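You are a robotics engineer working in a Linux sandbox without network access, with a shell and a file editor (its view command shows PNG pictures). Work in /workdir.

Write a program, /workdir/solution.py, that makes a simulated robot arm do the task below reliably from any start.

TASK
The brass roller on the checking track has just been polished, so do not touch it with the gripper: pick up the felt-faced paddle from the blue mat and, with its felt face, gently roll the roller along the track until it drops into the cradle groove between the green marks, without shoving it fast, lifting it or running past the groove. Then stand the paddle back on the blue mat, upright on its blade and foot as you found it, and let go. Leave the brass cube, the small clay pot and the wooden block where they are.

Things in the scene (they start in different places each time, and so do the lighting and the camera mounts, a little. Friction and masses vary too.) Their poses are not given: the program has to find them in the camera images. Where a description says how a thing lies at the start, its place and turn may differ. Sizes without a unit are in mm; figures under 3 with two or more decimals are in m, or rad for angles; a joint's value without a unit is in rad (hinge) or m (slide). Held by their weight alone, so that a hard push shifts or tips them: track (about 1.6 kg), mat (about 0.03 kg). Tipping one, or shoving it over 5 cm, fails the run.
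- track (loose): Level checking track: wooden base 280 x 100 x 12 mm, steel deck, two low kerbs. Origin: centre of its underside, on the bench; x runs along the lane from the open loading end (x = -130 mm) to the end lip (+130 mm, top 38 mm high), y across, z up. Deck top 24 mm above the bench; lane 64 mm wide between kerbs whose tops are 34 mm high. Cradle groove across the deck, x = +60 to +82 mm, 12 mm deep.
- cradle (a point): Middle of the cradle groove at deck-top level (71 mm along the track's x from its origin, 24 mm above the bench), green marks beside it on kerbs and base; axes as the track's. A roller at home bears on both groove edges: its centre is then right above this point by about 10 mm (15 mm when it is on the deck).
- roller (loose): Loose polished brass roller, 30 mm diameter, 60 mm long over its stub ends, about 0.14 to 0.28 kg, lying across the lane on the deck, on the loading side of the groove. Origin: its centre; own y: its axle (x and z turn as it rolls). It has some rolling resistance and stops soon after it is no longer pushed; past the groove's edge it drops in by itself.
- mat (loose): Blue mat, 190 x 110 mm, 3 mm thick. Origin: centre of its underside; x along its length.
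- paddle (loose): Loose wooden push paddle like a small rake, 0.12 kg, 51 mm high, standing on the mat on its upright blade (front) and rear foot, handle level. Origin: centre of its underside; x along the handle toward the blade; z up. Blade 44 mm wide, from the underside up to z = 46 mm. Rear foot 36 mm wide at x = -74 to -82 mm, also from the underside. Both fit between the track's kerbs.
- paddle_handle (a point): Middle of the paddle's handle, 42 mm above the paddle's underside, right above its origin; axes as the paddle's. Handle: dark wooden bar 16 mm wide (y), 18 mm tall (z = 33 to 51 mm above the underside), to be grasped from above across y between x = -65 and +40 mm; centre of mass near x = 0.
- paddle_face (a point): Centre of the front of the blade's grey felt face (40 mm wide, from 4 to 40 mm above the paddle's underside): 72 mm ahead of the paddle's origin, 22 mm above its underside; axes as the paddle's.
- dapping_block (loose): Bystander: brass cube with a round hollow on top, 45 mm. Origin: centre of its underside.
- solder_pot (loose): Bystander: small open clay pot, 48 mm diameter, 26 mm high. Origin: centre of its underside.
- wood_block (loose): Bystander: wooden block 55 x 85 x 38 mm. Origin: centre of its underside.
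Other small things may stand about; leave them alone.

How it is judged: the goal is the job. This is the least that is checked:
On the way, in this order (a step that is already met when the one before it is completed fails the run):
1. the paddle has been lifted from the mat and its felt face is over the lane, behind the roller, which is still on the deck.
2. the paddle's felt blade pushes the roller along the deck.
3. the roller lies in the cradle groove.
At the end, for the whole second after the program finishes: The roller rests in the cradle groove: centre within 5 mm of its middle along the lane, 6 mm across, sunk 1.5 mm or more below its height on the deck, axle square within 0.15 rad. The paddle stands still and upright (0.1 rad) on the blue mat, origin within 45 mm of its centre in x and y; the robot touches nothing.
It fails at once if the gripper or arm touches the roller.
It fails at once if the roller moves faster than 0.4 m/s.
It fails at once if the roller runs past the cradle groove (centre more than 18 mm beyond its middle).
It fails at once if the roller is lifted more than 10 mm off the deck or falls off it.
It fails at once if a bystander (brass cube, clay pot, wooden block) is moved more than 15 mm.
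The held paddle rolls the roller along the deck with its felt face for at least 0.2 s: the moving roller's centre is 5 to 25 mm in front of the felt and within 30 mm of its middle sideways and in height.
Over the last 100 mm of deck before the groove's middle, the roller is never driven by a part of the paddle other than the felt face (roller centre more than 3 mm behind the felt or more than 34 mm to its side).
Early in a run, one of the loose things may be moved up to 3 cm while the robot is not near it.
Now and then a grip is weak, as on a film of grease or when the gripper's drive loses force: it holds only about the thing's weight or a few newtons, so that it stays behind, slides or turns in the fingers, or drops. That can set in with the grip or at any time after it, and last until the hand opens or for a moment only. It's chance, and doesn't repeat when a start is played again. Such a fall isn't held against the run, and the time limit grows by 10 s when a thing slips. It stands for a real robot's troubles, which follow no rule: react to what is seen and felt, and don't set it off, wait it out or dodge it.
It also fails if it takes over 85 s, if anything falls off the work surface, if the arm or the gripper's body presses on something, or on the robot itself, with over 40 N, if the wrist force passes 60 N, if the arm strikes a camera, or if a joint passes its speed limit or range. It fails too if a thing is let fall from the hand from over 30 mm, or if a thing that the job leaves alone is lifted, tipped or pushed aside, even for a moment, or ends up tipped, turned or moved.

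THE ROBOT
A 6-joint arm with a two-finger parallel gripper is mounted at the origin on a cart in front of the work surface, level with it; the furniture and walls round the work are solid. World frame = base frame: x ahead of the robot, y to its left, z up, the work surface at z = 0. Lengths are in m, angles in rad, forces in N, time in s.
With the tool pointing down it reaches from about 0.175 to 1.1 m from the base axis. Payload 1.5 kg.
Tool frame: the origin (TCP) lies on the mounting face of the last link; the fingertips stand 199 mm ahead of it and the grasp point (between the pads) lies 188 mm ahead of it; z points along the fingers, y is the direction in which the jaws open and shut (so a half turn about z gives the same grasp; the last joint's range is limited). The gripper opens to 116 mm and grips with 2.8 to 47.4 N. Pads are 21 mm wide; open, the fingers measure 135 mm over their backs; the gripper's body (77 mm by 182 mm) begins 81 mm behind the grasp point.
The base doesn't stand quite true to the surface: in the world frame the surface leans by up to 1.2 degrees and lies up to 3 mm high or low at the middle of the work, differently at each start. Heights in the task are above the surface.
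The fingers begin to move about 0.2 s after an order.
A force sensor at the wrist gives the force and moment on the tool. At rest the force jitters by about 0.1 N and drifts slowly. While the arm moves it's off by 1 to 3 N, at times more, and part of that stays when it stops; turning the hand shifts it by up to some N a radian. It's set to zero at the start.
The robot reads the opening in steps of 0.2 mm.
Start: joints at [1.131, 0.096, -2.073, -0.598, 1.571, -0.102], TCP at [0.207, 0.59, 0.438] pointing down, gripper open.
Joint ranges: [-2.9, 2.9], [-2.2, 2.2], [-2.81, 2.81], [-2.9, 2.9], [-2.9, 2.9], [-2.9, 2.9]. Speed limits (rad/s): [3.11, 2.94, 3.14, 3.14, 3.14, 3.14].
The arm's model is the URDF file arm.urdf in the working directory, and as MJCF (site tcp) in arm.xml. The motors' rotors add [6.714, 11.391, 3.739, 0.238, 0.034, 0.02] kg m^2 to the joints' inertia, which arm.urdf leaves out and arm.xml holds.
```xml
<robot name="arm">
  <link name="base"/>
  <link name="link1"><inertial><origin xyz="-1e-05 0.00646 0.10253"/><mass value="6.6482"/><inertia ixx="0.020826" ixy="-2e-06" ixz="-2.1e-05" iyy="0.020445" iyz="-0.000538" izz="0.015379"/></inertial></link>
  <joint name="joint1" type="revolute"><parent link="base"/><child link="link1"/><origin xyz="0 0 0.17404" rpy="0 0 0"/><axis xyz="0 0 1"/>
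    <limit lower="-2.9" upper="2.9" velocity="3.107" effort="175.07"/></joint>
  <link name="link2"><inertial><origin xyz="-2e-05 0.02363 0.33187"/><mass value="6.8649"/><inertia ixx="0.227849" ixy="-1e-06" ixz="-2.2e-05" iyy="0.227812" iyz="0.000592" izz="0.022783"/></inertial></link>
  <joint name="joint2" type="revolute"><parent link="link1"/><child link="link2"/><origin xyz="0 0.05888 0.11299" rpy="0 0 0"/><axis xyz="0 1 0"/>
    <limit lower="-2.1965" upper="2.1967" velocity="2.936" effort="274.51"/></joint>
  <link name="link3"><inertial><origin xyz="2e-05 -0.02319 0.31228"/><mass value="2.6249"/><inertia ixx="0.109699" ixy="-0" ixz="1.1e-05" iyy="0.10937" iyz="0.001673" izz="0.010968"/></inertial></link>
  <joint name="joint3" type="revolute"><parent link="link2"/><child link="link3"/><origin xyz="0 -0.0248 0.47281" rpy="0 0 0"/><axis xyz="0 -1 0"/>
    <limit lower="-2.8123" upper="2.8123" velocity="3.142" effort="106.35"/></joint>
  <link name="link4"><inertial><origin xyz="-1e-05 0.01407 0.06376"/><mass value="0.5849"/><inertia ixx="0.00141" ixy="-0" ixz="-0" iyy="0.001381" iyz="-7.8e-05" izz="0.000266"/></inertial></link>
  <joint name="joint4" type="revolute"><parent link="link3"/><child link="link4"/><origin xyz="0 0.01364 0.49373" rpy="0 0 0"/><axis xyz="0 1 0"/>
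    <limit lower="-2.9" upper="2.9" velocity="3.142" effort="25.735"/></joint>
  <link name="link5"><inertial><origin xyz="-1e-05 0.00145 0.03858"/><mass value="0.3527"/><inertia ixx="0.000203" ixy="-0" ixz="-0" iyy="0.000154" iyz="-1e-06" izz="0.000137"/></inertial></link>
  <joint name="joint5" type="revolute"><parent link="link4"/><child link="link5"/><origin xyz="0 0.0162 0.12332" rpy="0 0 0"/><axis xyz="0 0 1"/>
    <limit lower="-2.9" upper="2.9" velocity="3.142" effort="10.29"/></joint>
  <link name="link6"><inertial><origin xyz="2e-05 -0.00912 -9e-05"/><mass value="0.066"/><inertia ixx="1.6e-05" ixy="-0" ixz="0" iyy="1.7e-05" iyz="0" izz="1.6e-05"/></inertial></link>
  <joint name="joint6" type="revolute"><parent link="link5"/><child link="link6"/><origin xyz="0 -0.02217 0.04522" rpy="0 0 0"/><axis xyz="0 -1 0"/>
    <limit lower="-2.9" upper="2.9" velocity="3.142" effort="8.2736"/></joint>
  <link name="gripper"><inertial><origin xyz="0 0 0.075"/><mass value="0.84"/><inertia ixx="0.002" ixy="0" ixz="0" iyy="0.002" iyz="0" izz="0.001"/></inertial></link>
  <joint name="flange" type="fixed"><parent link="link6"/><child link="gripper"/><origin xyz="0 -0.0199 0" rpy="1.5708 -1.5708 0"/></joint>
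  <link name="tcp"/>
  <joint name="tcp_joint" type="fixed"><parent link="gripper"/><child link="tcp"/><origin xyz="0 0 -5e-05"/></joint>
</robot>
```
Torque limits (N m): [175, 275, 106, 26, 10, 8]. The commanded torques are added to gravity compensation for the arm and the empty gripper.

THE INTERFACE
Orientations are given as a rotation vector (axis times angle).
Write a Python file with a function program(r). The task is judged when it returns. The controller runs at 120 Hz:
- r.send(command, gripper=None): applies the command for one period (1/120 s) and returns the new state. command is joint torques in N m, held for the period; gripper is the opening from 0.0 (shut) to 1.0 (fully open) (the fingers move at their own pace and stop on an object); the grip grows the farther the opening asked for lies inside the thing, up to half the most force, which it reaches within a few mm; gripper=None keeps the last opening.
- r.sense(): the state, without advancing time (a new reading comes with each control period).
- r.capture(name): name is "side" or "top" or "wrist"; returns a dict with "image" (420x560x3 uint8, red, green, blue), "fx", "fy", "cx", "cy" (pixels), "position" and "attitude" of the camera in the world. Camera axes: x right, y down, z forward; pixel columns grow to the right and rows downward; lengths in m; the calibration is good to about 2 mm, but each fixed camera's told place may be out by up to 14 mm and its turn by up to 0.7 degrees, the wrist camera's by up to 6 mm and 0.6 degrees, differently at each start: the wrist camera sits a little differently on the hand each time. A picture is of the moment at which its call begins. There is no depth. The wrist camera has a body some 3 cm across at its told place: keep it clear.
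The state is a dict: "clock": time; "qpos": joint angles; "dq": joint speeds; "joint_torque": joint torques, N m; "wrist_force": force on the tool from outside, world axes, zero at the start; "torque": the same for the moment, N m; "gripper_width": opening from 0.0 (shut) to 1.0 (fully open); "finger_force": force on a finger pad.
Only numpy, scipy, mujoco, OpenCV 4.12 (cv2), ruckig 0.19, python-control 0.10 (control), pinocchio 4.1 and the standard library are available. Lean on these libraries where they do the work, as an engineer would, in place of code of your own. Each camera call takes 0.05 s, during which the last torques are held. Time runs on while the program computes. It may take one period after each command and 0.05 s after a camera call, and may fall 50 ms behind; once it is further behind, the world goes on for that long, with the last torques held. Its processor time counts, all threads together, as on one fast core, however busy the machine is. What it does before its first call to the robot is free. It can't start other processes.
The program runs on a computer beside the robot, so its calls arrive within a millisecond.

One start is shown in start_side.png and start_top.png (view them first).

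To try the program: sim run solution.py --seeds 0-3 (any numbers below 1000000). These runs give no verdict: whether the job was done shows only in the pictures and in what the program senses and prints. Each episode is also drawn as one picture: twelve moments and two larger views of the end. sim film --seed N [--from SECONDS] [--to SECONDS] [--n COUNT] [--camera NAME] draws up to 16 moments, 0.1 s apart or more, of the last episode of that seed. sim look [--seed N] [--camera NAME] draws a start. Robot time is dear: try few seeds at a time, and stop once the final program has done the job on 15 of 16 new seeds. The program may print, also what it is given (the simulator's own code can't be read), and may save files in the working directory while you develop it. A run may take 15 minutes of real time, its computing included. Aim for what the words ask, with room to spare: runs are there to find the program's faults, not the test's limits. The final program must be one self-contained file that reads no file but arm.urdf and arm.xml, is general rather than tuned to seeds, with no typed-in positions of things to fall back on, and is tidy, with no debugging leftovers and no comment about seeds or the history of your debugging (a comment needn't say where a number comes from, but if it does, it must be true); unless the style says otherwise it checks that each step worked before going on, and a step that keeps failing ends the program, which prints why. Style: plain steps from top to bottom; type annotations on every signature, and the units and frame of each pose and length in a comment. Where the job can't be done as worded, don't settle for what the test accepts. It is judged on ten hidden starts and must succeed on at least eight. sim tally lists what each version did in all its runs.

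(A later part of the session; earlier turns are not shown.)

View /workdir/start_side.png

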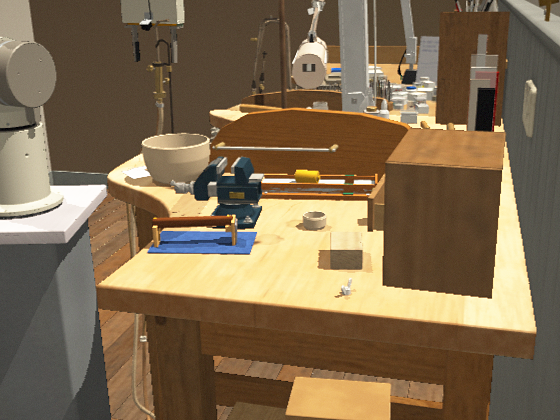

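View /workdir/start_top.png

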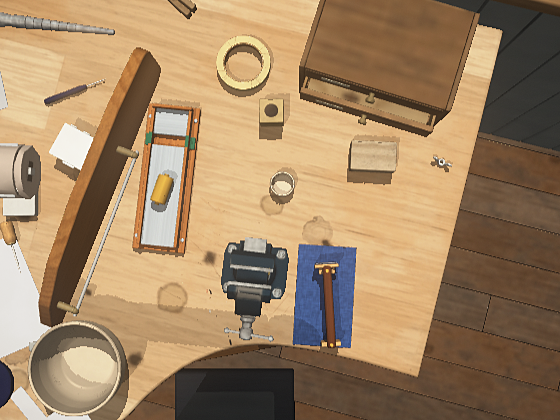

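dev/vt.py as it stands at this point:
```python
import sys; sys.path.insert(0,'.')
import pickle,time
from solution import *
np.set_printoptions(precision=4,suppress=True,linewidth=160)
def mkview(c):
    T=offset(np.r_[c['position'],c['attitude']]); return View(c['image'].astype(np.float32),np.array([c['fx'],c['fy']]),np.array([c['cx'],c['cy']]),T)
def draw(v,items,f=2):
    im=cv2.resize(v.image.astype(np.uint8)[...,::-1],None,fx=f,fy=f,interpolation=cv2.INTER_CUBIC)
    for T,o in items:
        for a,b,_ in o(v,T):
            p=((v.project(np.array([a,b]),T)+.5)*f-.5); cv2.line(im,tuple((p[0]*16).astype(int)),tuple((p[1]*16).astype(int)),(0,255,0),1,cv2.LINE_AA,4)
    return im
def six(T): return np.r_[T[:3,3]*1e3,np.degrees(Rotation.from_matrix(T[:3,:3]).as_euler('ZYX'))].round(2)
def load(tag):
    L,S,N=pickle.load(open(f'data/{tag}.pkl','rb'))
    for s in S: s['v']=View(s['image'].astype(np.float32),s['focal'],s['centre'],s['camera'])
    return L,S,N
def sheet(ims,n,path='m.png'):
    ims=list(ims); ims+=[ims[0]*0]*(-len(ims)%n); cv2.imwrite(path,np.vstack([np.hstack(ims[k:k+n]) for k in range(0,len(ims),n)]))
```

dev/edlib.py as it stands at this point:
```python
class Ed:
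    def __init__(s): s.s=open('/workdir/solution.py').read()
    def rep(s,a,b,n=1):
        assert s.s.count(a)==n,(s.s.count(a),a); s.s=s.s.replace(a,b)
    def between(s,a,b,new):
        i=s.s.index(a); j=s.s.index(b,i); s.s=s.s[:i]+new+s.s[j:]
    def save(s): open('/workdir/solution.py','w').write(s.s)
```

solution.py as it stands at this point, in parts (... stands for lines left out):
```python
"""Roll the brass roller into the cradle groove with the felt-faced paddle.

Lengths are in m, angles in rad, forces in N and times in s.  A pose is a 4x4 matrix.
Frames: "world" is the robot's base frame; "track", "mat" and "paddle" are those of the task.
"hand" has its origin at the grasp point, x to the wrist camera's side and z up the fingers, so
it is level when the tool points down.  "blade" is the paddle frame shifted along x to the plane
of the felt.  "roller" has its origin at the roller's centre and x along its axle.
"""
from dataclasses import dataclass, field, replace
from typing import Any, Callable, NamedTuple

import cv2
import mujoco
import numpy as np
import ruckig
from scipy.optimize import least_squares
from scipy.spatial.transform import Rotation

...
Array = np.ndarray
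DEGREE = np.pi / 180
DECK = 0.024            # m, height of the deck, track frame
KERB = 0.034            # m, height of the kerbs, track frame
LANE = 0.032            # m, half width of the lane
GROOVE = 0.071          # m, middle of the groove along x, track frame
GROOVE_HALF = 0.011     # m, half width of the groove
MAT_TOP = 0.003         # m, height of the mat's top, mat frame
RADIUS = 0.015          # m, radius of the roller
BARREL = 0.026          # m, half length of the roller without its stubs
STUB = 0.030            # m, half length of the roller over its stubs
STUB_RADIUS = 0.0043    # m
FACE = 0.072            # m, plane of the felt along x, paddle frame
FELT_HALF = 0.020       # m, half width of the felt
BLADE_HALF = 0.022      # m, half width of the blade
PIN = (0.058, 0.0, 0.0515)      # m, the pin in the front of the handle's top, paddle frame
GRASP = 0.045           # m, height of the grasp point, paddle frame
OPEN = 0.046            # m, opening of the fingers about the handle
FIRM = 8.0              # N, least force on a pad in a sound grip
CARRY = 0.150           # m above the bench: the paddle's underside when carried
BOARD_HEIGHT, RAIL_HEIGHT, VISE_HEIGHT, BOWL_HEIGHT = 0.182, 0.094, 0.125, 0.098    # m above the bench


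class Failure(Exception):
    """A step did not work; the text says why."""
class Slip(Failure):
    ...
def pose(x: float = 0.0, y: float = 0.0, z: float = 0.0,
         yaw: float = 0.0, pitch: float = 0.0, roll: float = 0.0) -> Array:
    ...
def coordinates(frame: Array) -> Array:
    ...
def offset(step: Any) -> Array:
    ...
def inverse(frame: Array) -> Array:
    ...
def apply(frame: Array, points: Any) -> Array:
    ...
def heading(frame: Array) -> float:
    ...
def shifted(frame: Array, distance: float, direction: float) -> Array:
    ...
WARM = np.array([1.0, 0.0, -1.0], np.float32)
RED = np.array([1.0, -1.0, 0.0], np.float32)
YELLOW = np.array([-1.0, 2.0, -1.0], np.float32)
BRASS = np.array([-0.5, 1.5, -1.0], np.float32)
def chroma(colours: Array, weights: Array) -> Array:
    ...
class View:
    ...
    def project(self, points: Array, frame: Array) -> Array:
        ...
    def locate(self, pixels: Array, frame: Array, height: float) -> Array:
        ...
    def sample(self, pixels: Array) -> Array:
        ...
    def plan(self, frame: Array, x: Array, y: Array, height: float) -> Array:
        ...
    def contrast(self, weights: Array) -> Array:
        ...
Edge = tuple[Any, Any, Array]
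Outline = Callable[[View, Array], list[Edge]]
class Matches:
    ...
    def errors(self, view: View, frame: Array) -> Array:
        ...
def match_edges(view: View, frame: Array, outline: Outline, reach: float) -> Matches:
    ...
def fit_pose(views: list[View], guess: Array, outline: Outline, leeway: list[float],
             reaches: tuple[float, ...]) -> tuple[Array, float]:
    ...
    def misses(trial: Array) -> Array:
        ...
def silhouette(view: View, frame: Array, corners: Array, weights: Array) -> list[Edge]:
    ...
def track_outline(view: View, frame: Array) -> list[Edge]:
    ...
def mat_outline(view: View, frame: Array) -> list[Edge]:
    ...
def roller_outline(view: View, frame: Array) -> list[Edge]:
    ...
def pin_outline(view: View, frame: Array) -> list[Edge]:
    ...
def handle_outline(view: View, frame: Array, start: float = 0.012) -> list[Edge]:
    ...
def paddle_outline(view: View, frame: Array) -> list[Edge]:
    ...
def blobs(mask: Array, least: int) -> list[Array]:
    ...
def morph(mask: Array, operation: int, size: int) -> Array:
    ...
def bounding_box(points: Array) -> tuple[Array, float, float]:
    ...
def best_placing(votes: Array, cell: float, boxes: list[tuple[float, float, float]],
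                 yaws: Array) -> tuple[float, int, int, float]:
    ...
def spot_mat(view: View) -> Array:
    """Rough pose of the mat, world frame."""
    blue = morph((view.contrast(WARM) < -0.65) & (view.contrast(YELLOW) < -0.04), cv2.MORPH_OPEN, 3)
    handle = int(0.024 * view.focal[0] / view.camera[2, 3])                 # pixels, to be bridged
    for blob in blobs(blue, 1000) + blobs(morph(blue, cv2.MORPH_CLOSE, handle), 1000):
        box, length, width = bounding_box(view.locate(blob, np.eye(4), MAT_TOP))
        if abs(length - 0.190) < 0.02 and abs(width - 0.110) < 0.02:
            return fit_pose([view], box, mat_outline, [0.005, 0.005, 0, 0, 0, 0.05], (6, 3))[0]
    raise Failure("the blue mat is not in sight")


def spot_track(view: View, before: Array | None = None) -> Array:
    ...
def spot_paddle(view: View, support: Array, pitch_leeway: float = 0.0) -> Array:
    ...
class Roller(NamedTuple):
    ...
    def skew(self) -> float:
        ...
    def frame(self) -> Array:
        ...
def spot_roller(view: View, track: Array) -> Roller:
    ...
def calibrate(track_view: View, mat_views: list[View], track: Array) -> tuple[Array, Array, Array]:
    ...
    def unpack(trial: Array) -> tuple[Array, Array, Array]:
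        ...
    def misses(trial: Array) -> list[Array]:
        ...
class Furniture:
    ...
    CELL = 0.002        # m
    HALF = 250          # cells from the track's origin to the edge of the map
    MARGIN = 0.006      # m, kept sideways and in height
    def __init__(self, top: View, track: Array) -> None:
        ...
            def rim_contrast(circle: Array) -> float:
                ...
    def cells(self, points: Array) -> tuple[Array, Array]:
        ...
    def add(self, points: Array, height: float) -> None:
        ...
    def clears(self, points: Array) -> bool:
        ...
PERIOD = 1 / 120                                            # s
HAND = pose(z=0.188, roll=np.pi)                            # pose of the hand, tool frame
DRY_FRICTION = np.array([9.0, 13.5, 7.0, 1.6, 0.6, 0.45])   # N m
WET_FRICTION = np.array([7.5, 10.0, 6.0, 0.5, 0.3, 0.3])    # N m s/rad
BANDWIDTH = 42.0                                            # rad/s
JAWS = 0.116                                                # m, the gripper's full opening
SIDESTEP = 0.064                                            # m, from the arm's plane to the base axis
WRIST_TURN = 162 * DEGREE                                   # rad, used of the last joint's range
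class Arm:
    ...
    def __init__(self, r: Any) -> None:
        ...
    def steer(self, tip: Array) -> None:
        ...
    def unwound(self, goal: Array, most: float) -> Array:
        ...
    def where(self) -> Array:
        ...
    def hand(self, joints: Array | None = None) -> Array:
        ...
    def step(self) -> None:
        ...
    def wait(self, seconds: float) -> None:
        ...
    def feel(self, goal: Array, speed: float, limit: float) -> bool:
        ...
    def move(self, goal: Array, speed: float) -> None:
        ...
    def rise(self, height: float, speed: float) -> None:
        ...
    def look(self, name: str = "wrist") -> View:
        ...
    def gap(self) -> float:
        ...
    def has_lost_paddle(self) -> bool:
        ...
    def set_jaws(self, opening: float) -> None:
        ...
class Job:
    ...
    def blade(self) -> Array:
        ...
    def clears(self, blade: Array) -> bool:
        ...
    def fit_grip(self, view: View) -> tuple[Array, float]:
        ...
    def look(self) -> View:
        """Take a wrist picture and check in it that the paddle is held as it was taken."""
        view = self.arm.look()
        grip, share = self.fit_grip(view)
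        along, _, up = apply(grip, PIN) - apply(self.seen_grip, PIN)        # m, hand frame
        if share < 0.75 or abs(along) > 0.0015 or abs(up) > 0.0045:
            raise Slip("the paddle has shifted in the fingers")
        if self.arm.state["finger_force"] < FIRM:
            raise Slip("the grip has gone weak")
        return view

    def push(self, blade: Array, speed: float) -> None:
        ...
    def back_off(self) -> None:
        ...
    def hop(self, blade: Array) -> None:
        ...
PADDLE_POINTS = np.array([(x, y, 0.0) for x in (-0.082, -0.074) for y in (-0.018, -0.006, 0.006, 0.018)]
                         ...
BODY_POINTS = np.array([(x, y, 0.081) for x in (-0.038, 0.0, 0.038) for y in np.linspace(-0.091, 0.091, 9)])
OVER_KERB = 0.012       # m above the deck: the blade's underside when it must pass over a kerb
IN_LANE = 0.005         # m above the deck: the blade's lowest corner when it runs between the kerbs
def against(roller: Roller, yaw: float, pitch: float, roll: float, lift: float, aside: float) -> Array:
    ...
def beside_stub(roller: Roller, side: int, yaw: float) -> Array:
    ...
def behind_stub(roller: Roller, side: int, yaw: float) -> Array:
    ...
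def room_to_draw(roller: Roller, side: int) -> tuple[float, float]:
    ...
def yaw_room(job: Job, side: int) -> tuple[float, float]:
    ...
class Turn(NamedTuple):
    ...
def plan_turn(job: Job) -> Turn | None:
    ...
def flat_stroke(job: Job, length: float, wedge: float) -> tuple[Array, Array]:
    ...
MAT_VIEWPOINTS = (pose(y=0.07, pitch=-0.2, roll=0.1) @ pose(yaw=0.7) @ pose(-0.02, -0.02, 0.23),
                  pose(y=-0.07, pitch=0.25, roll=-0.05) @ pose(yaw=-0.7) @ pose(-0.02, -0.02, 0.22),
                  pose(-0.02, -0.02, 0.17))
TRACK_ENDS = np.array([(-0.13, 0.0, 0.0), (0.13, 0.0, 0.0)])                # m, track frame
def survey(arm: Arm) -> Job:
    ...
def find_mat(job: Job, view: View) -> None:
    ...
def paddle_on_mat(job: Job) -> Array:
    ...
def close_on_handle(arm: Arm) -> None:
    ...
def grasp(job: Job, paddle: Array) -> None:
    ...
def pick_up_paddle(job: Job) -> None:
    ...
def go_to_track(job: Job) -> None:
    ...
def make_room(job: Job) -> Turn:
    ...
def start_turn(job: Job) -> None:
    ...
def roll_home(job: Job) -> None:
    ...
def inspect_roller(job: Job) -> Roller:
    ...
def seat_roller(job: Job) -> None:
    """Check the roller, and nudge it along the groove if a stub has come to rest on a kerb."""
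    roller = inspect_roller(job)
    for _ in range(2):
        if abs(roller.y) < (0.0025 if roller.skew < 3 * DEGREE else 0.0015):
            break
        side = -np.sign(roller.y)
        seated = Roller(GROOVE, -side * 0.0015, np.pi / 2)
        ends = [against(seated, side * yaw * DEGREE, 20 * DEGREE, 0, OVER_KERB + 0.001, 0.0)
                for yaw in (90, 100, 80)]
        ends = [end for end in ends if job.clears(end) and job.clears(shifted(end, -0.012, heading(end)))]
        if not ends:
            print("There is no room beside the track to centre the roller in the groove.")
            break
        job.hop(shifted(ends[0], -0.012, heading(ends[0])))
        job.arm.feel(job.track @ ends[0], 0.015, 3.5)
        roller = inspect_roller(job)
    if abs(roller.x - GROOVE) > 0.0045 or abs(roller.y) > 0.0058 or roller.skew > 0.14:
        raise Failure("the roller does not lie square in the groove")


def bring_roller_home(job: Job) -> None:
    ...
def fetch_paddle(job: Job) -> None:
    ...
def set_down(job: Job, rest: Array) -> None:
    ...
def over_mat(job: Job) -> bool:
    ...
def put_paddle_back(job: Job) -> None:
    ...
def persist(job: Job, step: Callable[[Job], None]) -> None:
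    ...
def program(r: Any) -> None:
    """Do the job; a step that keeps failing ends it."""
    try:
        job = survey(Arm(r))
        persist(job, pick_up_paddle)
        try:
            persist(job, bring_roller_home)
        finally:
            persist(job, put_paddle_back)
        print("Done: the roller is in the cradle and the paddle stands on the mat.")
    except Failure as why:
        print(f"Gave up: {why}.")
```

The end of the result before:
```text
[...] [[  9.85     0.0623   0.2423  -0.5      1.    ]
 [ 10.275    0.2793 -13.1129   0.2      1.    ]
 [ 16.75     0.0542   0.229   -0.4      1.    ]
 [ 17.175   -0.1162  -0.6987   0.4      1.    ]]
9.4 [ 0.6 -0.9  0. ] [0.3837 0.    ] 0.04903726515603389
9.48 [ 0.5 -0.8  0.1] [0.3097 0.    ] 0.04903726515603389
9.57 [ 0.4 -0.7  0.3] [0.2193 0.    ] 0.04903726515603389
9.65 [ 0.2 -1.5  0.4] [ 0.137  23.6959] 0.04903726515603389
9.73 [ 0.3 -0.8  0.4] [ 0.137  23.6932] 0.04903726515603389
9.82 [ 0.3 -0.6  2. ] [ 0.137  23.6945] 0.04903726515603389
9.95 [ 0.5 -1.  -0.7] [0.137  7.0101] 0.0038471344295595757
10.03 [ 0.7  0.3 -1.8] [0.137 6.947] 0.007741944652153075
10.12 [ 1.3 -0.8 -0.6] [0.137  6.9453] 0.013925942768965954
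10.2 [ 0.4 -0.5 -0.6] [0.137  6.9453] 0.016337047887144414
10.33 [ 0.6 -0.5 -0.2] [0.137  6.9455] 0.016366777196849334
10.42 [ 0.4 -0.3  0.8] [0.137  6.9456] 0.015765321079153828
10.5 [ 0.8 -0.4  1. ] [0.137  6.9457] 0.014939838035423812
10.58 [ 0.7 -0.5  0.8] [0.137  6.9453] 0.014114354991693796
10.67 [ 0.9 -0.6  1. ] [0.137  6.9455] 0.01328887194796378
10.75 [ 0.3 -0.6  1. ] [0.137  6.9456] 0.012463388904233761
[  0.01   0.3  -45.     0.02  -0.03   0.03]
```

```bash
cd /workdir && python - <<'E'
import sys; sys.path.insert(0,'dev')
from vt import *
for tag in 'r20009 r36886 r1228 r84455 r98534 r31639 r40226 r12883 r7575 r54879 r39650 r37699'.split():
    L,S,N=load(tag); h=(abs(L[:,19]-.137)<.01); e=np.flatnonzero(np.diff(np.r_[0,h,0]))
    print(tag,[(round(L[a,0],1),round(L[b-1,0],1),np.quantile(L[a+10:b-5,20],[0,.02,.5,1]).round(1).tolist()) for a,b in zip(e[::2],e[1::2]) if b-a>30])
L,S,N=load('r20009'); print(L[1100:2800:40][:,[0,20]].T.round(1))
E
```

```text
r20009 [(np.float64(9.8), np.float64(27.3), [14.6, 14.6, 14.6, 23.7]), (np.float64(31.0), np.float64(71.7), [23.7, 23.7, 23.7, 23.7])]
r36886 [(np.float64(12.0), np.float64(44.8), [23.6, 23.6, 23.6, 23.6])]
r1228 [(np.float64(9.9), np.float64(43.6), [23.7, 23.7, 23.7, 23.7])]
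r84455 [(np.float64(9.7), np.float64(54.0), [23.7, 23.7, 23.7, 23.7])]
r98534 [(np.float64(11.6), np.float64(58.7), [23.7, 23.7, 23.7, 23.7])]
r31639 [(np.float64(9.8), np.float64(28.9), [23.7, 23.7, 23.7, 23.7])]
r40226 [(np.float64(9.7), np.float64(44.8), [23.7, 23.7, 23.7, 23.7])]
r12883 [(np.float64(9.6), np.float64(12.8), [6.9, 6.9, 6.9, 23.7]), (np.float64(16.5), np.float64(23.7), [21.4, 21.4, 21.4, 23.7]), (np.float64(29.3), np.float64(37.4), [23.6, 23.6, 23.6, 23.7]), (np.float64(41.2), np.float64(54.0), [23.7, 23.7, 23.7, 23.7])]
r7575 [(np.float64(9.7), np.float64(16.8), [23.7, 23.7, 23.7, 23.7]), (np.float64(24.6), np.float64(32.1), [23.7, 23.7, 23.7, 23.7]), (np.float64(37.8), np.float64(54.8), [23.7, 23.7, 23.7, 23.7])]
r54879 [(np.float64(9.4), np.float64(40.9), [23.7, 23.7, 23.7, 23.7])]
r39650 [(np.float64(9.4), np.float64(24.0), [23.7, 23.7, 23.7, 23.7])]
r37699 [(np.float64(9.5), np.float64(19.0), [23.6, 23.6, 23.6, 23.6]), (np.float64(22.7), np.float64(32.3), [23.6, 23.6, 23.6, 23.6]), (np.float64(35.9), np.float64(36.8), [3.9, 3.9, 3.9, 23.7]), (np.float64(40.4), np.float64(67.9), [23.6, 23.6, 23.6, 23.6])]
[[ 9.7 10.  10.4 10.8 11.1 11.5 11.9 12.2 12.5 12.9 13.2 13.6 13.9 14.2 14.6 15.  15.3 15.7 16.1 16.4 16.8 17.1 17.4 17.8 18.2 18.5 18.9 19.3 19.6 19.9 20.3
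  20.6 20.9 21.3 21.6 21.9 22.3 22.6 22.9 23.3 23.6 23.9 24.3]
 [ 0.  23.7 14.6 14.6 14.6 14.6 14.6 14.6 14.6 14.6 14.6 14.6 14.6 14.6 14.6 14.6 14.6 14.6 14.6 14.6 14.6 14.6 14.6 14.6 14.6 14.6 14.6 14.6 14.6 14.6 14.6
  14.6 14.6 14.6 14.6 14.6 14.6 14.6 14.6 14.6 14.6 14.6 14.6]]
```

```bash
cd /workdir && cat > dev/ed4.py <<'E'
from edlib import Ed
e=Ed()
e.rep('FIRM = 8.0              # N, least force on a pad in a sound grip','FIRM = 20.0             # N, least force on a pad in a sound grip, which gives 23.7 N')
e.rep('abs(up) > 0.0045','abs(up) > 0.0025')
e.rep('''        raise Failure("the roller does not lie square in the groove")
''','''        raise Failure("the roller does not lie square in the groove")
    print(f"The roller lies {(roller.x - GROOVE) * 1000:+.1f} mm along and {roller.y * 1000:+.1f} mm across "
          f"from the groove's middle, {roller.skew:.3f} rad from square.")
''')
e.rep('''        print("Done: the roller is in the cradle and the paddle stands on the mat.")''','''        print("Done: the roller is in the cradle and the paddle stands on the mat.")''')
e.save()
E
python dev/ed4.py; awk 'length>112{print FILENAME": "FNR": "length}' solution.py; python -m pyflakes solution.py 2>&1 | head; sed -n 14,42p solution.py; sed -n '/what the steps share/,$p' solution.py
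```

```text
import numpy as np
import ruckig
from scipy.optimize import least_squares
from scipy.spatial.transform import Rotation

cv2.setNumThreads(1)
Array = np.ndarray
DEGREE = np.pi / 180

DECK = 0.024            # m, height of the deck, track frame
KERB = 0.034            # m, height of the kerbs, track frame
LANE = 0.032            # m, half width of the lane
GROOVE = 0.071          # m, middle of the groove along x, track frame
GROOVE_HALF = 0.011     # m, half width of the groove
MAT_TOP = 0.003         # m, height of the mat's top, mat frame
RADIUS = 0.015          # m, radius of the roller
BARREL = 0.026          # m, half length of the roller without its stubs
STUB = 0.030            # m, half length of the roller over its stubs
STUB_RADIUS = 0.0043    # m
FACE = 0.072            # m, plane of the felt along x, paddle frame
FELT_HALF = 0.020       # m, half width of the felt
BLADE_HALF = 0.022      # m, half width of the blade
PIN = (0.058, 0.0, 0.0515)      # m, the pin in the front of the handle's top, paddle frame
GRASP = 0.045           # m, height of the grasp point, paddle frame
OPEN = 0.046            # m, opening of the fingers about the handle
FIRM = 20.0             # N, least force on a pad in a sound grip, which gives 23.7 N
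CARRY = 0.150           # m above the bench: the paddle's underside when carried
BOARD_HEIGHT, RAIL_HEIGHT, VISE_HEIGHT, BOWL_HEIGHT = 0.182, 0.094, 0.125, 0.098    # m above the bench

# ---------------------------------------------------------------- what the steps share

@dataclass
class Job:
    """The robot and all that it has found out."""
    arm: Arm
    top: View                   # the bench before the arm came over it
    track: Array                # pose, world frame
    mat: Array                  # pose, world frame
    roller: Roller | None = None
    top_camera: Array | None = None     # pose, track frame
    grip: Array = field(default_factory=lambda: np.eye(4))      # pose of the paddle, hand frame
    seen_grip: Array = field(default_factory=lambda: np.eye(4))     # the same as fitted in the picture
    furniture: Furniture | None = None
    slipped: bool = False       # the paddle must go back on the mat before it is used again
    astray: bool = False        # it was looked for on the mat and does not stand there as it should

    def blade(self) -> Array:
        """Commanded pose of the blade, track frame."""
        return inverse(self.track) @ self.arm.where()

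    def clears(self, blade: Array) -> bool:
        """Whether paddle and gripper clear the furniture with the blade at this pose (track frame)."""
        paddle = blade @ pose(-FACE)
        return self.furniture.clears(np.vstack([apply(paddle, PADDLE_POINTS),
                                                apply(paddle @ inverse(self.grip), BODY_POINTS)]))

    def fit_grip(self, view: View) -> tuple[Array, float]:
        """Pose of the held paddle (hand frame) in this picture, and the share of its pin that fits."""
        hand = self.arm.hand()
        paddle, _ = fit_pose([view], hand @ self.seen_grip, handle_outline,
                             [0.005, 0, 0.005, 0, 0.03, 0], (8, 4, 2))
        return inverse(hand) @ paddle, match_edges(view, paddle, pin_outline, 2).share

    def look(self) -> View:
        """Take a wrist picture and check in it that the paddle is held as it was taken."""
        view = self.arm.look()
        grip, share = self.fit_grip(view)
        along, _, up = apply(grip, PIN) - apply(self.seen_grip, PIN)        # m, hand frame
        if share < 0.75 or abs(along) > 0.0015 or abs(up) > 0.0025:
            raise Slip("the paddle has shifted in the fingers")
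        if self.arm.state["finger_force"] < FIRM:
            raise Slip("the grip has gone weak")
        return view

    def push(self, blade: Array, speed: float) -> None:
        """Move the blade to a pose (track frame) at up to speed (m/s), then find the roller again."""
        self.arm.move(self.track @ blade, speed)
        self.roller = spot_roller(self.look(), self.track)

    def back_off(self) -> None:
        """Draw the felt back from the roller."""
        self.arm.move(self.track @ shifted(self.blade(), -0.004, heading(self.blade())), 0.05)

    def hop(self, blade: Array) -> None:
        """Take the blade up, over the roller and the furniture, and down to a pose (track frame)."""
        start, end = coordinates(self.blade()), coordinates(blade)
        for height in np.arange(DECK + 0.042, 0.25, 0.02):                  # m, track frame
            start[2], end[2] = max(start[2], height), max(end[2], height)
            if all(self.clears(pose(z=-0.005) @ pose(*point)) for point in np.linspace(start, end, 12)):
                break
        self.arm.move(self.track @ pose(*start), 0.2)
        self.arm.move(self.track @ pose(*end), 0.25)
        self.look()
        self.arm.move(self.track @ blade, 0.08)


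# Points (m) on the underside of the paddle (paddle frame) and of the gripper's body (hand frame).
PADDLE_POINTS = np.array([(x, y, 0.0) for x in (-0.082, -0.074) for y in (-0.018, -0.006, 0.006, 0.018)]
                         + [(0.067, y, 0.0) for y in (-BLADE_HALF, BLADE_HALF)]
                         + [(x, y, 0.033) for x in np.linspace(-0.082, 0.06, 15) for y in (-0.008, 0.008)]
                         + [(x, y, 0.034) for x in (-0.011, 0.011) for y in (-0.018, 0.018)])
BODY_POINTS = np.array([(x, y, 0.081) for x in (-0.038, 0.0, 0.038) for y in np.linspace(-0.091, 0.091, 9)])


# ---------------------------------------------------------------- where to hold the blade

OVER_KERB = 0.012       # m above the deck: the blade's underside when it must pass over a kerb
IN_LANE = 0.005         # m above the deck: the blade's lowest corner when it runs between the kerbs


def against(roller: Roller, yaw: float, pitch: float, roll: float, lift: float, aside: float) -> Array:
    """Pose of the blade (track frame) with the flat of the felt just touching the roller.

    The angles (rad) are the blade's, lift (m) is its height above the deck, and aside (m) is
    how far its middle is to the left of the roller's centre.
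    """
    frame = roller.frame()
    blade = pose(roller.x, roller.y, DECK + lift, yaw) @ pose(y=aside, pitch=pitch, roll=roll)
    normal = blade[:3, 0]
    along = abs(normal @ frame[:3, 0])
    across = np.sqrt(max(0.0, 1.0 - along ** 2))
    reach = max(BARREL * along + RADIUS * across, STUB * along + STUB_RADIUS * across)      # m
    back = (reach - normal @ (frame[:3, 3] - blade[:3, 3])) / np.cos(pitch)                 # m
    return shifted(blade, -back, yaw)


def beside_stub(roller: Roller, side: int, yaw: float) -> Array:
    """Pose of the level blade (track frame) with the edge of the felt on the roller's rear end.

    A push there turns the roller to the left if side is 1, to the right if it is -1.
    """
    x, y, _ = apply(roller.frame(), (-BARREL, -side * 0.008, 0.0))          # m, track frame
    return pose(x, y, DECK + OVER_KERB, yaw) @ pose(y=-side * FELT_HALF)


def behind_stub(roller: Roller, side: int, yaw: float) -> Array:
    """Pose of the level blade (track frame), yaw in rad, with the felt on the roller's rear stub."""
    return against(roller, yaw, 0, 0, OVER_KERB, -side * 0.013)


def room_to_draw(roller: Roller, side: int) -> tuple[float, float]:
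    """Distance (m) and direction (rad, track frame) for the roller to reach the kerb opposite side."""
    return (side * roller.y + LANE - RADIUS - BARREL * abs(np.sin(roller.yaw)) - 0.001,
            roller.yaw - side * np.pi / 2)


def yaw_room(job: Job, side: int) -> tuple[float, float]:
    """Least and most yaw (rad, towards side) that the furniture leaves the paddle for the turn."""
    free = []
    for yaw in np.arange(-10, 46, 2) * DEGREE:
        turned = max(0.0, yaw - side * job.roller.yaw)                      # rad
        roller = Roller(job.roller.x + 0.025 * turned, side * min(-0.013 + 0.016 * turned, 0.0), side * yaw)
        blade = beside_stub(roller, side, side * yaw)
        if job.clears(blade) and job.clears(shifted(blade, -0.008, side * yaw)):
            free.append(yaw)
        elif free:
            break
    return (free[0], free[-1]) if free else (np.inf, -np.inf)


class Turn(NamedTuple):
    """How a roller that lies along the lane is to be turned."""
    side: int           # 1 to the left, -1 to the right
    draw_yaw: float     # rad, track frame: the blade's while it draws the roller aside
    least: float        # rad, towards side: the blade's least yaw while it turns the roller
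    most: float         # rad, towards side: its greatest


def plan_turn(job: Job) -> Turn | None:
    """The turn for which there is more room, or None if the paddle's foot is hemmed in."""
    roller, rooms = job.roller, {side: yaw_room(job, side) for side in (1, -1)}
    side = max(rooms, key=lambda side: min(rooms[side][1], 28 * DEGREE) + side * 4 * DEGREE)
    if rooms[side][0] < side * roller.yaw + 10 * DEGREE:
        for yaw in roller.yaw + side * np.array((-6, -3, -9, 0, -12, 3, 6)) * DEGREE:
            start = shifted(behind_stub(roller, side, yaw), -0.005, yaw)
            if job.clears(start) and job.clears(shifted(start, *room_to_draw(roller, side))):
                return Turn(side, yaw, *rooms[side])
    return None


def flat_stroke(job: Job, length: float, wedge: float) -> tuple[Array, Array]:
    """Start and end pose of the blade (track frame) for a flat push of this length (m).

    The blade is yawed by up to wedge (rad) towards the roller's rear end.  The paddle dips its
    nose to lift its foot over the kerbs and the bowl, and leans to keep the gripper off the backboard.
    """
    roller, side = job.roller, np.sign(job.roller.yaw)
    for yaw in -side * np.r_[np.arange(wedge, 0.0, -4 * DEGREE), 0.0]:
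        for pitch in np.array((0, 20, 33) if yaw == 0 and roller.skew < 10 * DEGREE else (20, 33)) * DEGREE:
            for roll in np.array((0, 7, 13)) * DEGREE:
                lift = IN_LANE + BLADE_HALF * np.sin(roll)                  # m
                middle = against(roller, yaw, pitch, roll, lift, 0.0)
                start = against(roller, yaw, pitch, roll, lift, -middle[1, 3] / np.cos(yaw))
                end = shifted(start, length, yaw)
                if job.clears(shifted(start, -0.006, yaw)) and job.clears(end):
                    return start, end
    raise Failure("there is no room for the paddle behind the roller")


# ---------------------------------------------------------------- the steps

# Poses of the hand (mat frame) from which the mat is seen; the last looks straight down on it.
MAT_VIEWPOINTS = (pose(y=0.07, pitch=-0.2, roll=0.1) @ pose(yaw=0.7) @ pose(-0.02, -0.02, 0.23),
                  pose(y=-0.07, pitch=0.25, roll=-0.05) @ pose(yaw=-0.7) @ pose(-0.02, -0.02, 0.22),
                  pose(-0.02, -0.02, 0.17))
TRACK_ENDS = np.array([(-0.13, 0.0, 0.0), (0.13, 0.0, 0.0)])                # m, track frame


def survey(arm: Arm) -> Job:
    """Find the track and the mat, and calibrate the wrist camera on them."""
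    top = arm.look("top")
    track, mat = spot_track(top), spot_mat(top)
    arm.rise(0.42, 0.5)                     # above the tools that stand round the bench
    x, y, _ = apply(track, (-0.10, -0.02, 0.0))
    arm.move(pose(x, y, 0.42, heading(track) + 0.3), 0.6)
    for tries_left in (2, 1, 0):
        arm.move(track @ pose(-0.01, -0.02, 0.22), 0.5)
        track_view, mat_views = arm.look(), []
        for hand in MAT_VIEWPOINTS:
            arm.move(mat @ hand, 0.5)
            mat_views.append(arm.look())
        try:
            arm.mount, track, mat = calibrate(track_view, mat_views, track)
            return Job(arm, top, track, mat)
        except Failure as why:
            if not tries_left:
                raise
            print(f"Surveying again: {why}.")
            arm.rise(0.22, 0.4)


def find_mat(job: Job, view: View) -> None:
    """Update the mat's place on the bench from a wrist picture."""
    leeway = [0.01, 0.01, 0, 0, 0, 0.03]
    mat, share = fit_pose([view], job.mat, mat_outline, leeway, (10, 4, 2))
    if share < 0.6:
        x, y, _, yaw, _, _ = coordinates(inverse(job.mat) @ spot_mat(view))
        mat, share = fit_pose([view], job.mat @ pose(x, y, 0, yaw), mat_outline, leeway, (10, 4, 2))
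    if share < 0.4:
        raise Failure("the mat does not fit its picture")
    job.mat = mat


def paddle_on_mat(job: Job) -> Array:
    """Look down on the mat with the empty hand; pose of the paddle on it, world frame."""
    arm = job.arm
    arm.steer(np.eye(4))
    arm.rise(0.16, 0.3)
    arm.move(job.mat @ MAT_VIEWPOINTS[-1], 0.4)
    view = arm.look()
    find_mat(job, view)
    return spot_paddle(view, job.mat @ pose(z=MAT_TOP))


def close_on_handle(arm: Arm) -> None:
    """Shut the fingers and check that they press firmly on something as wide as the handle."""
    arm.set_jaws(0.005)
    arm.holding = abs(arm.gap() - 0.016) < 0.003 and arm.state["finger_force"] > FIRM
    if not arm.holding:
        arm.set_jaws(OPEN)
        raise Failure("the fingers did not close firmly on the handle")


def grasp(job: Job, paddle: Array) -> None:
    """Take the paddle, which has this pose (world frame), by the middle of its handle."""
    arm, leeway = job.arm, [0.003, 0.003, 0, 0, 0, 0.02]
    arm.opening = OPEN
    arm.move(paddle @ pose(z=0.090), 0.3)
    paddle, share = fit_pose([arm.look()], paddle, handle_outline, leeway, (7, 4, 2))
    if share < 0.45:
        raise Failure("the paddle is not where it was seen")
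    arm.move(paddle @ pose(z=GRASP), 0.12)
    close_on_handle(arm)
    view = arm.look()
    paddle = paddle @ pose(yaw=heading(inverse(paddle) @ arm.hand()))       # the pads have squared it
    paddle, _ = fit_pose([view], paddle, handle_outline, leeway, (8, 4, 2))
    job.grip = job.seen_grip = inverse(arm.hand()) @ paddle
    job.seen_grip = job.fit_grip(view)[0]
    arm.steer(job.grip @ pose(FACE))


def pick_up_paddle(job: Job) -> None:
    """Take the paddle from the mat and check that it comes up firmly held."""
    if not job.arm.holding:
        grasp(job, paddle_on_mat(job))
    for height in (0.015, CARRY):                                           # m above the mat
        job.arm.rise(job.mat[2, 3] + height, 0.25)
        job.look()


def go_to_track(job: Job) -> None:
    """Carry the paddle to the lane; find the track, the roller and the furniture round them."""
    arm = job.arm
    if job.top_camera is None:
        job.top_camera = inverse(spot_track(arm.look("top"), job.track)) @ job.top.camera
    arm.rise(job.track[2, 3] + CARRY, 0.25)
    for _ in range(2):
        arm.move(job.track @ pose(0.010, -0.062, CARRY), 0.35)  # beside the lane, so as not to hide it
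        view = job.look()
        x, y, _, yaw, _, _ = coordinates(inverse(job.track) @ spot_track(view, job.track))
        track, share = fit_pose([view], job.track @ pose(x, y, 0, yaw), track_outline,
                                [0.005, 0.005, 0, 0, 0, 0.03], (6, 3, 2))
        if share < 0.4:
            raise Failure("the track does not fit its picture")
        if np.abs(apply(inverse(job.track) @ track, TRACK_ENDS) - TRACK_ENDS).max() < 0.003:
            break
        job.track = track       # it has been moved
    job.roller = spot_roller(view, job.track)
    if job.furniture is None:
        job.furniture = Furniture(replace(job.top, camera=job.track @ job.top_camera), job.track)


def make_room(job: Job) -> Turn:
    """Slide a roller that lies along the lane forward until there is room to turn it."""
    for stroke in range(8):
        turn = plan_turn(job)
        if turn is not None:
            return turn
        if job.roller.x > 0.0:
            break
        start, end = flat_stroke(job, 0.012, 0.0)
        if stroke == 0:
            job.hop(shifted(start, -0.006, 0.0))
        job.push(end, 0.025)
        job.back_off()
    raise Failure("there is no room to turn the roller")


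def start_turn(job: Job) -> None:
    """Turn a roller that lies along the lane far enough for a flat push to square it."""
    side, yaw, least, most = make_room(job)

    # Its front end will swing towards one kerb, so first draw it by its stub towards the other.
    job.hop(shifted(behind_stub(job.roller, side, yaw), -0.005, yaw))
    job.roller = spot_roller(job.look(), job.track)
    for press in (0.001, 0.002, 0.003):                                     # m
        distance, direction = room_to_draw(job.roller, side)                # m, rad
        if distance < 0.003:
            break
        blade = behind_stub(job.roller, side, yaw)
        job.arm.move(job.track @ blade, 0.03)
        job.push(shifted(shifted(blade, press, job.roller.yaw), min(distance, 0.008), direction), 0.025)

    # Then push on its rear end beside the stub, the paddle following it round.
    job.push(shifted(job.blade(), -0.005, yaw), 0.05)
    for stroke in range(16):
        turned = side * job.roller.yaw                                      # rad
        yaw = side * np.clip(turned + 5 * DEGREE, least, most)
        lag = (25 if job.roller.x < -0.036 else 9) * DEGREE     # keeps the roller before the felt
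        left = min(most + lag, 52 * DEGREE) - turned                        # rad
        if left < 1.5 * DEGREE or side * job.roller.y > 0.002 and turned > 30 * DEGREE:
            return
        blade = beside_stub(job.roller, side, yaw)
        if stroke == 0:
            job.arm.move(job.track @ shifted(blade, -0.008, job.roller.yaw), 0.06)
            job.arm.move(job.track @ shifted(blade, -0.001, job.roller.yaw), 0.04)
        job.push(shifted(blade, min(0.003, 0.03 * left), job.roller.yaw - side * 25 * DEGREE), 0.025)


def roll_home(job: Job) -> None:
    """Push the roller in short strokes until it drops into the groove.

    A skewed roller is met at 70 degrees to its axle, which wedges its rear rim against the kerb
    and turns it square.
    """
    start = flat_stroke(job, 0.005, job.roller.skew - 20 * DEGREE)[0]
    job.back_off()
    job.hop(shifted(start, -0.006, heading(start)))
    job.roller = spot_roller(job.look(), job.track)
    first_skew = job.roller.skew
    for _ in range(30):
        roller = job.roller
        if roller.x > GROOVE - 0.004 and (roller.skew < 10 * DEGREE or roller.x > GROOVE + 0.006):
            return
        if roller.skew > first_skew + 10 * DEGREE:
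            raise Failure("the roller swung back along the lane")
        longest = 0.030 if roller.skew < 12 * DEGREE else 0.010 if roller.skew < 22 * DEGREE else 0.005
        length = np.clip(GROOVE - GROOVE_HALF + 0.002 - roller.x, 0.003, longest)       # m
        start, end = flat_stroke(job, length, roller.skew - 20 * DEGREE)
        if np.abs(coordinates(start) - coordinates(job.blade()))[3:].max() > 0.02:
            job.arm.move(job.track @ shifted(start, -0.0015, heading(start)), 0.06)
        job.push(end, 0.025)
    raise Failure("the roller does not move on")


def inspect_roller(job: Job) -> Roller:
    """Back off and look at the roller in the groove from straight above."""
    job.back_off()
    job.hop(pose(GROOVE - 0.026, -0.021, 0.095))
    job.roller = spot_roller(job.look(), job.track)
    return job.roller


def seat_roller(job: Job) -> None:
    """Check the roller, and nudge it along the groove if a stub has come to rest on a kerb."""
    roller = inspect_roller(job)
    for _ in range(2):
        if abs(roller.y) < (0.0025 if roller.skew < 3 * DEGREE else 0.0015):
            break
        side = -np.sign(roller.y)
        seated = Roller(GROOVE, -side * 0.0015, np.pi / 2)
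        ends = [against(seated, side * yaw * DEGREE, 20 * DEGREE, 0, OVER_KERB + 0.001, 0.0)
                for yaw in (90, 100, 80)]
        ends = [end for end in ends if job.clears(end) and job.clears(shifted(end, -0.012, heading(end)))]
        if not ends:
            print("There is no room beside the track to centre the roller in the groove.")
            break
        job.hop(shifted(ends[0], -0.012, heading(ends[0])))
        job.arm.feel(job.track @ ends[0], 0.015, 3.5)
        roller = inspect_roller(job)
    if abs(roller.x - GROOVE) > 0.0045 or abs(roller.y) > 0.0058 or roller.skew > 0.14:
        raise Failure("the roller does not lie square in the groove")
    print(f"The roller lies {(roller.x - GROOVE) * 1000:+.1f} mm along and {roller.y * 1000:+.1f} mm across "
          f"from the groove's middle, {roller.skew:.3f} rad from square.")


def bring_roller_home(job: Job) -> None:
    """Everything that is done with the paddle over the track."""
    if not job.arm.holding:
        pick_up_paddle(job)
    go_to_track(job)
    if job.roller.skew > 60 * DEGREE:
        start_turn(job)
    if job.roller.x < GROOVE - 0.004 or job.roller.skew > 10 * DEGREE:
        roll_home(job)
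    seat_roller(job)


def fetch_paddle(job: Job) -> None:
    """Find the paddle where it has dropped, below the hand, and take it up again."""
    arm = job.arm
    bench = job.track @ pose(*(inverse(job.track) @ arm.hand())[:2, 3])     # pose, world frame
    arm.steer(np.eye(4))
    arm.rise(0.23, 0.2)
    arm.opening = OPEN
    arm.move(bench @ pose(-0.045, -0.02, 0.23), 0.3)
    views = [arm.look()]
    paddle = spot_paddle(views[0], bench @ pose(z=0.012), 0.1)
    arm.move(pose(*paddle[:2, 3], 0.22, heading(paddle)) @ pose(-0.045, -0.09), 0.3)
    views.append(arm.look())
    paddle, share = fit_pose(views, paddle, paddle_outline, [0.005, 0.005, 0.02, 0, 0.15, 0.03], (14, 8, 4, 2))
    if share < 0.5:
        raise Failure("the dropped paddle is not upright")
    hands = [paddle @ pose(z=GRASP, roll=roll * DEGREE) for roll in (0, 7, 13)]     # world frame
    hand = next((hand for hand in hands if job.furniture is None
                 or job.furniture.clears(apply(inverse(job.track) @ hand, BODY_POINTS))), None)
    if hand is None:
        raise Failure("the dropped paddle is out of the gripper's reach")
    arm.move(pose(z=0.22 - hand[2, 3]) @ hand, 0.3)
    arm.move(pose(z=0.03) @ hand, 0.2)
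    arm.move(hand, 0.05)
    close_on_handle(arm)
    job.grip = pose(z=-GRASP)
    arm.steer(job.grip @ pose(FACE))


def set_down(job: Job, rest: Array) -> None:
    """Lower the paddle until the mat bears it, the blade near this pose (world frame), and let go."""
    arm = job.arm
    if job.slipped:     # it may hang low or askew: press it flat, so that it turns back in the fingers
        stages = [(0.060, 0.15, 8.0), (0.020, 0.04, 9.0), (0.002, 0.010, 9.0)]
    else:
        stages = [(0.003, 0.15, 6.0)]
    for height, speed, limit in stages + [(-0.003, 0.005, 2.0)]:            # m above the mat, m/s, N
        if arm.where()[2, 3] > rest[2, 3] + height and arm.feel(pose(z=height) @ rest, speed, limit):
            break
    arm.holding = False
    arm.set_jaws(OPEN)


def over_mat(job: Job) -> bool:
    """Whether the fingers are over the middle of the mat."""
    return bool(np.abs((inverse(job.mat) @ job.arm.hand())[:2, 3]).max() < 0.035)


def put_paddle_back(job: Job) -> None:
    """Stand the paddle on the mat, wherever it is, and check that it stands."""
    arm = job.arm
    if not arm.holding and (job.astray or not over_mat(job)):
        fetch_paddle(job)
    if arm.holding:
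        if over_mat(job) and not job.astray:
            x, y, _, yaw, _, _ = coordinates(inverse(job.mat) @ arm.where())
        else:
            x, y, yaw = FACE + 0.005, 0.0, 0.0                              # m, m, rad: mat frame
            height, speed = (CARRY + 0.035, 0.2) if job.slipped else (CARRY, 0.35)      # m, m/s
            arm.rise(job.track[2, 3] + height, 0.7 * speed)
            arm.move(job.mat @ pose(x, y, height), speed)
            if not job.slipped:
                job.look()
        set_down(job, job.mat @ pose(x, y, MAT_TOP, yaw))
    job.astray = True
    if np.abs((inverse(job.mat) @ paddle_on_mat(job))[:2, 3]).max() > 0.035:
        raise Failure("the paddle stands off the middle of the mat")
    job.slipped = job.astray = False


def persist(job: Job, step: Callable[[Job], None]) -> None:
    """Do a step, trying again if it fails; a paddle that slipped is first stood on the mat."""
    for tries_left in (3, 2, 1, 0):
        try:
            if job.slipped and step is not put_paddle_back:
                put_paddle_back(job)
            step(job)
            return
        except Failure as why:
            if not tries_left:
                raise
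            print(f"Trying again at {job.arm.state['clock']:.0f} s: {why}.")
            job.slipped = job.slipped or isinstance(why, Slip)


def program(r: Any) -> None:
    """Do the job; a step that keeps failing ends it."""
    try:
        job = survey(Arm(r))
        persist(job, pick_up_paddle)
        try:
            persist(job, bring_roller_home)
        finally:
            persist(job, put_paddle_back)
        print("Done: the roller is in the cradle and the paddle stands on the mat.")
    except Failure as why:
        print(f"Gave up: {why}.")
```

```bash
cd /workdir && cat > dev/ed5.py <<'E'
from edlib import Ed
e=Ed()
i=e.s.index('# Points (m) on the underside'); j=e.s.index('# ---------------------------------------------------------------- where to hold')
blk=e.s[i:j]; e.s=e.s[:i]+e.s[j:]
e.rep('what the steps share\n\n','what the steps share\n\n'+blk)
e.rep('''PIN = (0.058, 0.0, 0.0515)      # m, the pin in the front of the handle's top, paddle frame
''','')
e.rep('''BOARD_HEIGHT, RAIL''','''PIN = (0.058, 0.0, 0.0515)      # m, the pin in the front of the handle's top, paddle frame
BOARD_HEIGHT, RAIL''')
e.rep('''        turned = max(0.0, yaw - side * job.roller.yaw)                      # rad
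''','''        # The roller creeps forward and off its kerb (m per rad) as it is turned.
        turned = max(0.0, yaw - side * job.roller.yaw)                      # rad
''')
e.rep('''        length = np.clip(GROOVE - GROOVE_HALF + 0.002 - roller.x, 0.003, longest)       # m''','''        length = np.clip(GROOVE - GROOVE_HALF + 0.002 - roller.x, 0.003, longest)       # m, like longest''')
e.rep('''        lag = (25 if job.roller.x < -0.036 else 9) * DEGREE     # keeps the roller before the felt
        left = min(most + lag, 52 * DEGREE) - turned                        # rad
        if left < 1.5 * DEGREE or side * job.roller.y > 0.002 and turned > 30 * DEGREE:''','''        lag = (25 if job.roller.x < -0.036 else 9) * DEGREE     # small near the groove: felt behind it
        to_go = min(most + lag, 52 * DEGREE) - turned                       # rad
        if to_go < 1.5 * DEGREE or (side * job.roller.y > 0.002 and turned > 30 * DEGREE):''')
e.rep('0.03 * left)','0.03 * to_go)')
e.rep("# small near the groove: felt behind it","# rad by which the blade may trail")
e.rep('''    x, y, _ = apply(track, (-0.10, -0.02, 0.0))
''','''    x, y, _ = apply(track, (-0.10, -0.02, 0.0))                             # m, world frame
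''')
e.rep('''    top_camera: Array | None = None     # pose, track frame
    grip: Array = field(default_factory=lambda: np.eye(4))      # pose of the paddle, hand frame
    seen_grip: Array = field(default_factory=lambda: np.eye(4))     # the same as fitted in the picture
''','''    top_camera: Array | None = None     # pose, track frame
    grip: Array | None = None           # pose of the held paddle, hand frame
    seen_grip: Array | None = None      # the same as fit_grip() first found it
''')
e.rep('import dataclass, field, replace','import dataclass, replace')
e.rep('''length, width = bounding_box(view.locate(blob, np.eye(4), MAT_TOP))
''','''length, width = bounding_box(view.locate(blob, np.eye(4), MAT_TOP))    # m, world frame
''')
e.rep('''        x, y, _, yaw, _, _ = coordinates(inverse(job.mat) @ spot_mat(view))
''','''        x, y, _, yaw, _, _ = coordinates(inverse(job.mat) @ spot_mat(view))     # m and rad, mat frame
''')
e.rep('''coordinates(inverse(job.track) @ spot_track(view, job.track))
''','''coordinates(inverse(job.track) @ spot_track(view, job.track))  # track frame
''')
e.rep('''        seated = Roller(GROOVE, -side * 0.0015, np.pi / 2)
''','''        seated = Roller(GROOVE, -side * 0.0015, np.pi / 2)                  # where the nudge leaves it
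''')
e.rep('''                for yaw in (90, 100, 80)]
''','''                for yaw in (90, 100, 80)]                                   # blade poses, track frame
''')
e.rep('''(track frame) at up to speed (m/s), then find''','''(track frame) at up to speed (m/s), then find''')
e.rep('''of the felt.  "roller" has its origin at the roller's centre and x along its axle.
''','''of the felt.  "roller" has its origin at the roller's centre and x along its axle.
In "frame @ pose(...)" the numbers are m and rad in that frame.

The steps, in program() at the end: survey the bench, pick up the paddle, roll the roller home
(turning it first if it lies along the lane), and put the paddle back.
''')
e.save()
E
python dev/ed5.py; awk 'length>112{print FNR": "length}' solution.py; python -m pyflakes solution.py; sim run solution.py --seeds 100-103
```

```text
seed 100: ran (26.49 s, 0.07 s of it while the program computed)
  peaks (forces smoothed over 0.04 s; joint_speed as a share of its limit): {'wrist_N': 4.28, 'joint_speed': 0.8}
  printed:
    The roller lies -0.4 mm along and +0.3 mm across from the groove's middle, 0.001 rad from square.
    Done: the roller is in the cradle and the paddle stands on the mat.
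seed 101: ran (29.01 s, 0.1 s of it while the program computed)
  peaks (forces smoothed over 0.04 s; joint_speed as a share of its limit): {'wrist_N': 3.42, 'joint_speed': 0.8}
  printed:
    The roller lies -0.5 mm along and +1.0 mm across from the groove's middle, 0.000 rad from square.
    Done: the roller is in the cradle and the paddle stands on the mat.
seed 102: ran (28.22 s, 0.1 s of it while the program computed)
  peaks (forces smoothed over 0.04 s; joint_speed as a share of its limit): {'wrist_N': 3.75, 'joint_speed': 0.66}
  printed:
    The roller lies -0.6 mm along and -0.5 mm across from the groove's middle, 0.002 rad from square.
    Done: the roller is in the cradle and the paddle stands on the mat.
seed 103: ran (42.95 s, 0.09 s of it while the program computed)
  peaks (forces smoothed over 0.04 s; joint_speed as a share of its limit): {'wrist_N': 3.69, 'joint_speed': 0.83}
  printed:
    Trying again at 14 s: the grip has gone weak.
    The roller lies -0.6 mm along and -0.6 mm across from the groove's middle, 0.001 rad from square.
    Done: the roller is in the cradle and the paddle stands on the mat.
seed 100 drawn, picture: /workdir/pics/film_29_100.png
seed 101 drawn, picture: /workdir/pics/film_29_101.png
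seed 102 drawn, picture: /workdir/pics/film_29_102.png
seed 103 drawn, picture: /workdir/pics/film_29_103.png
4 run
```

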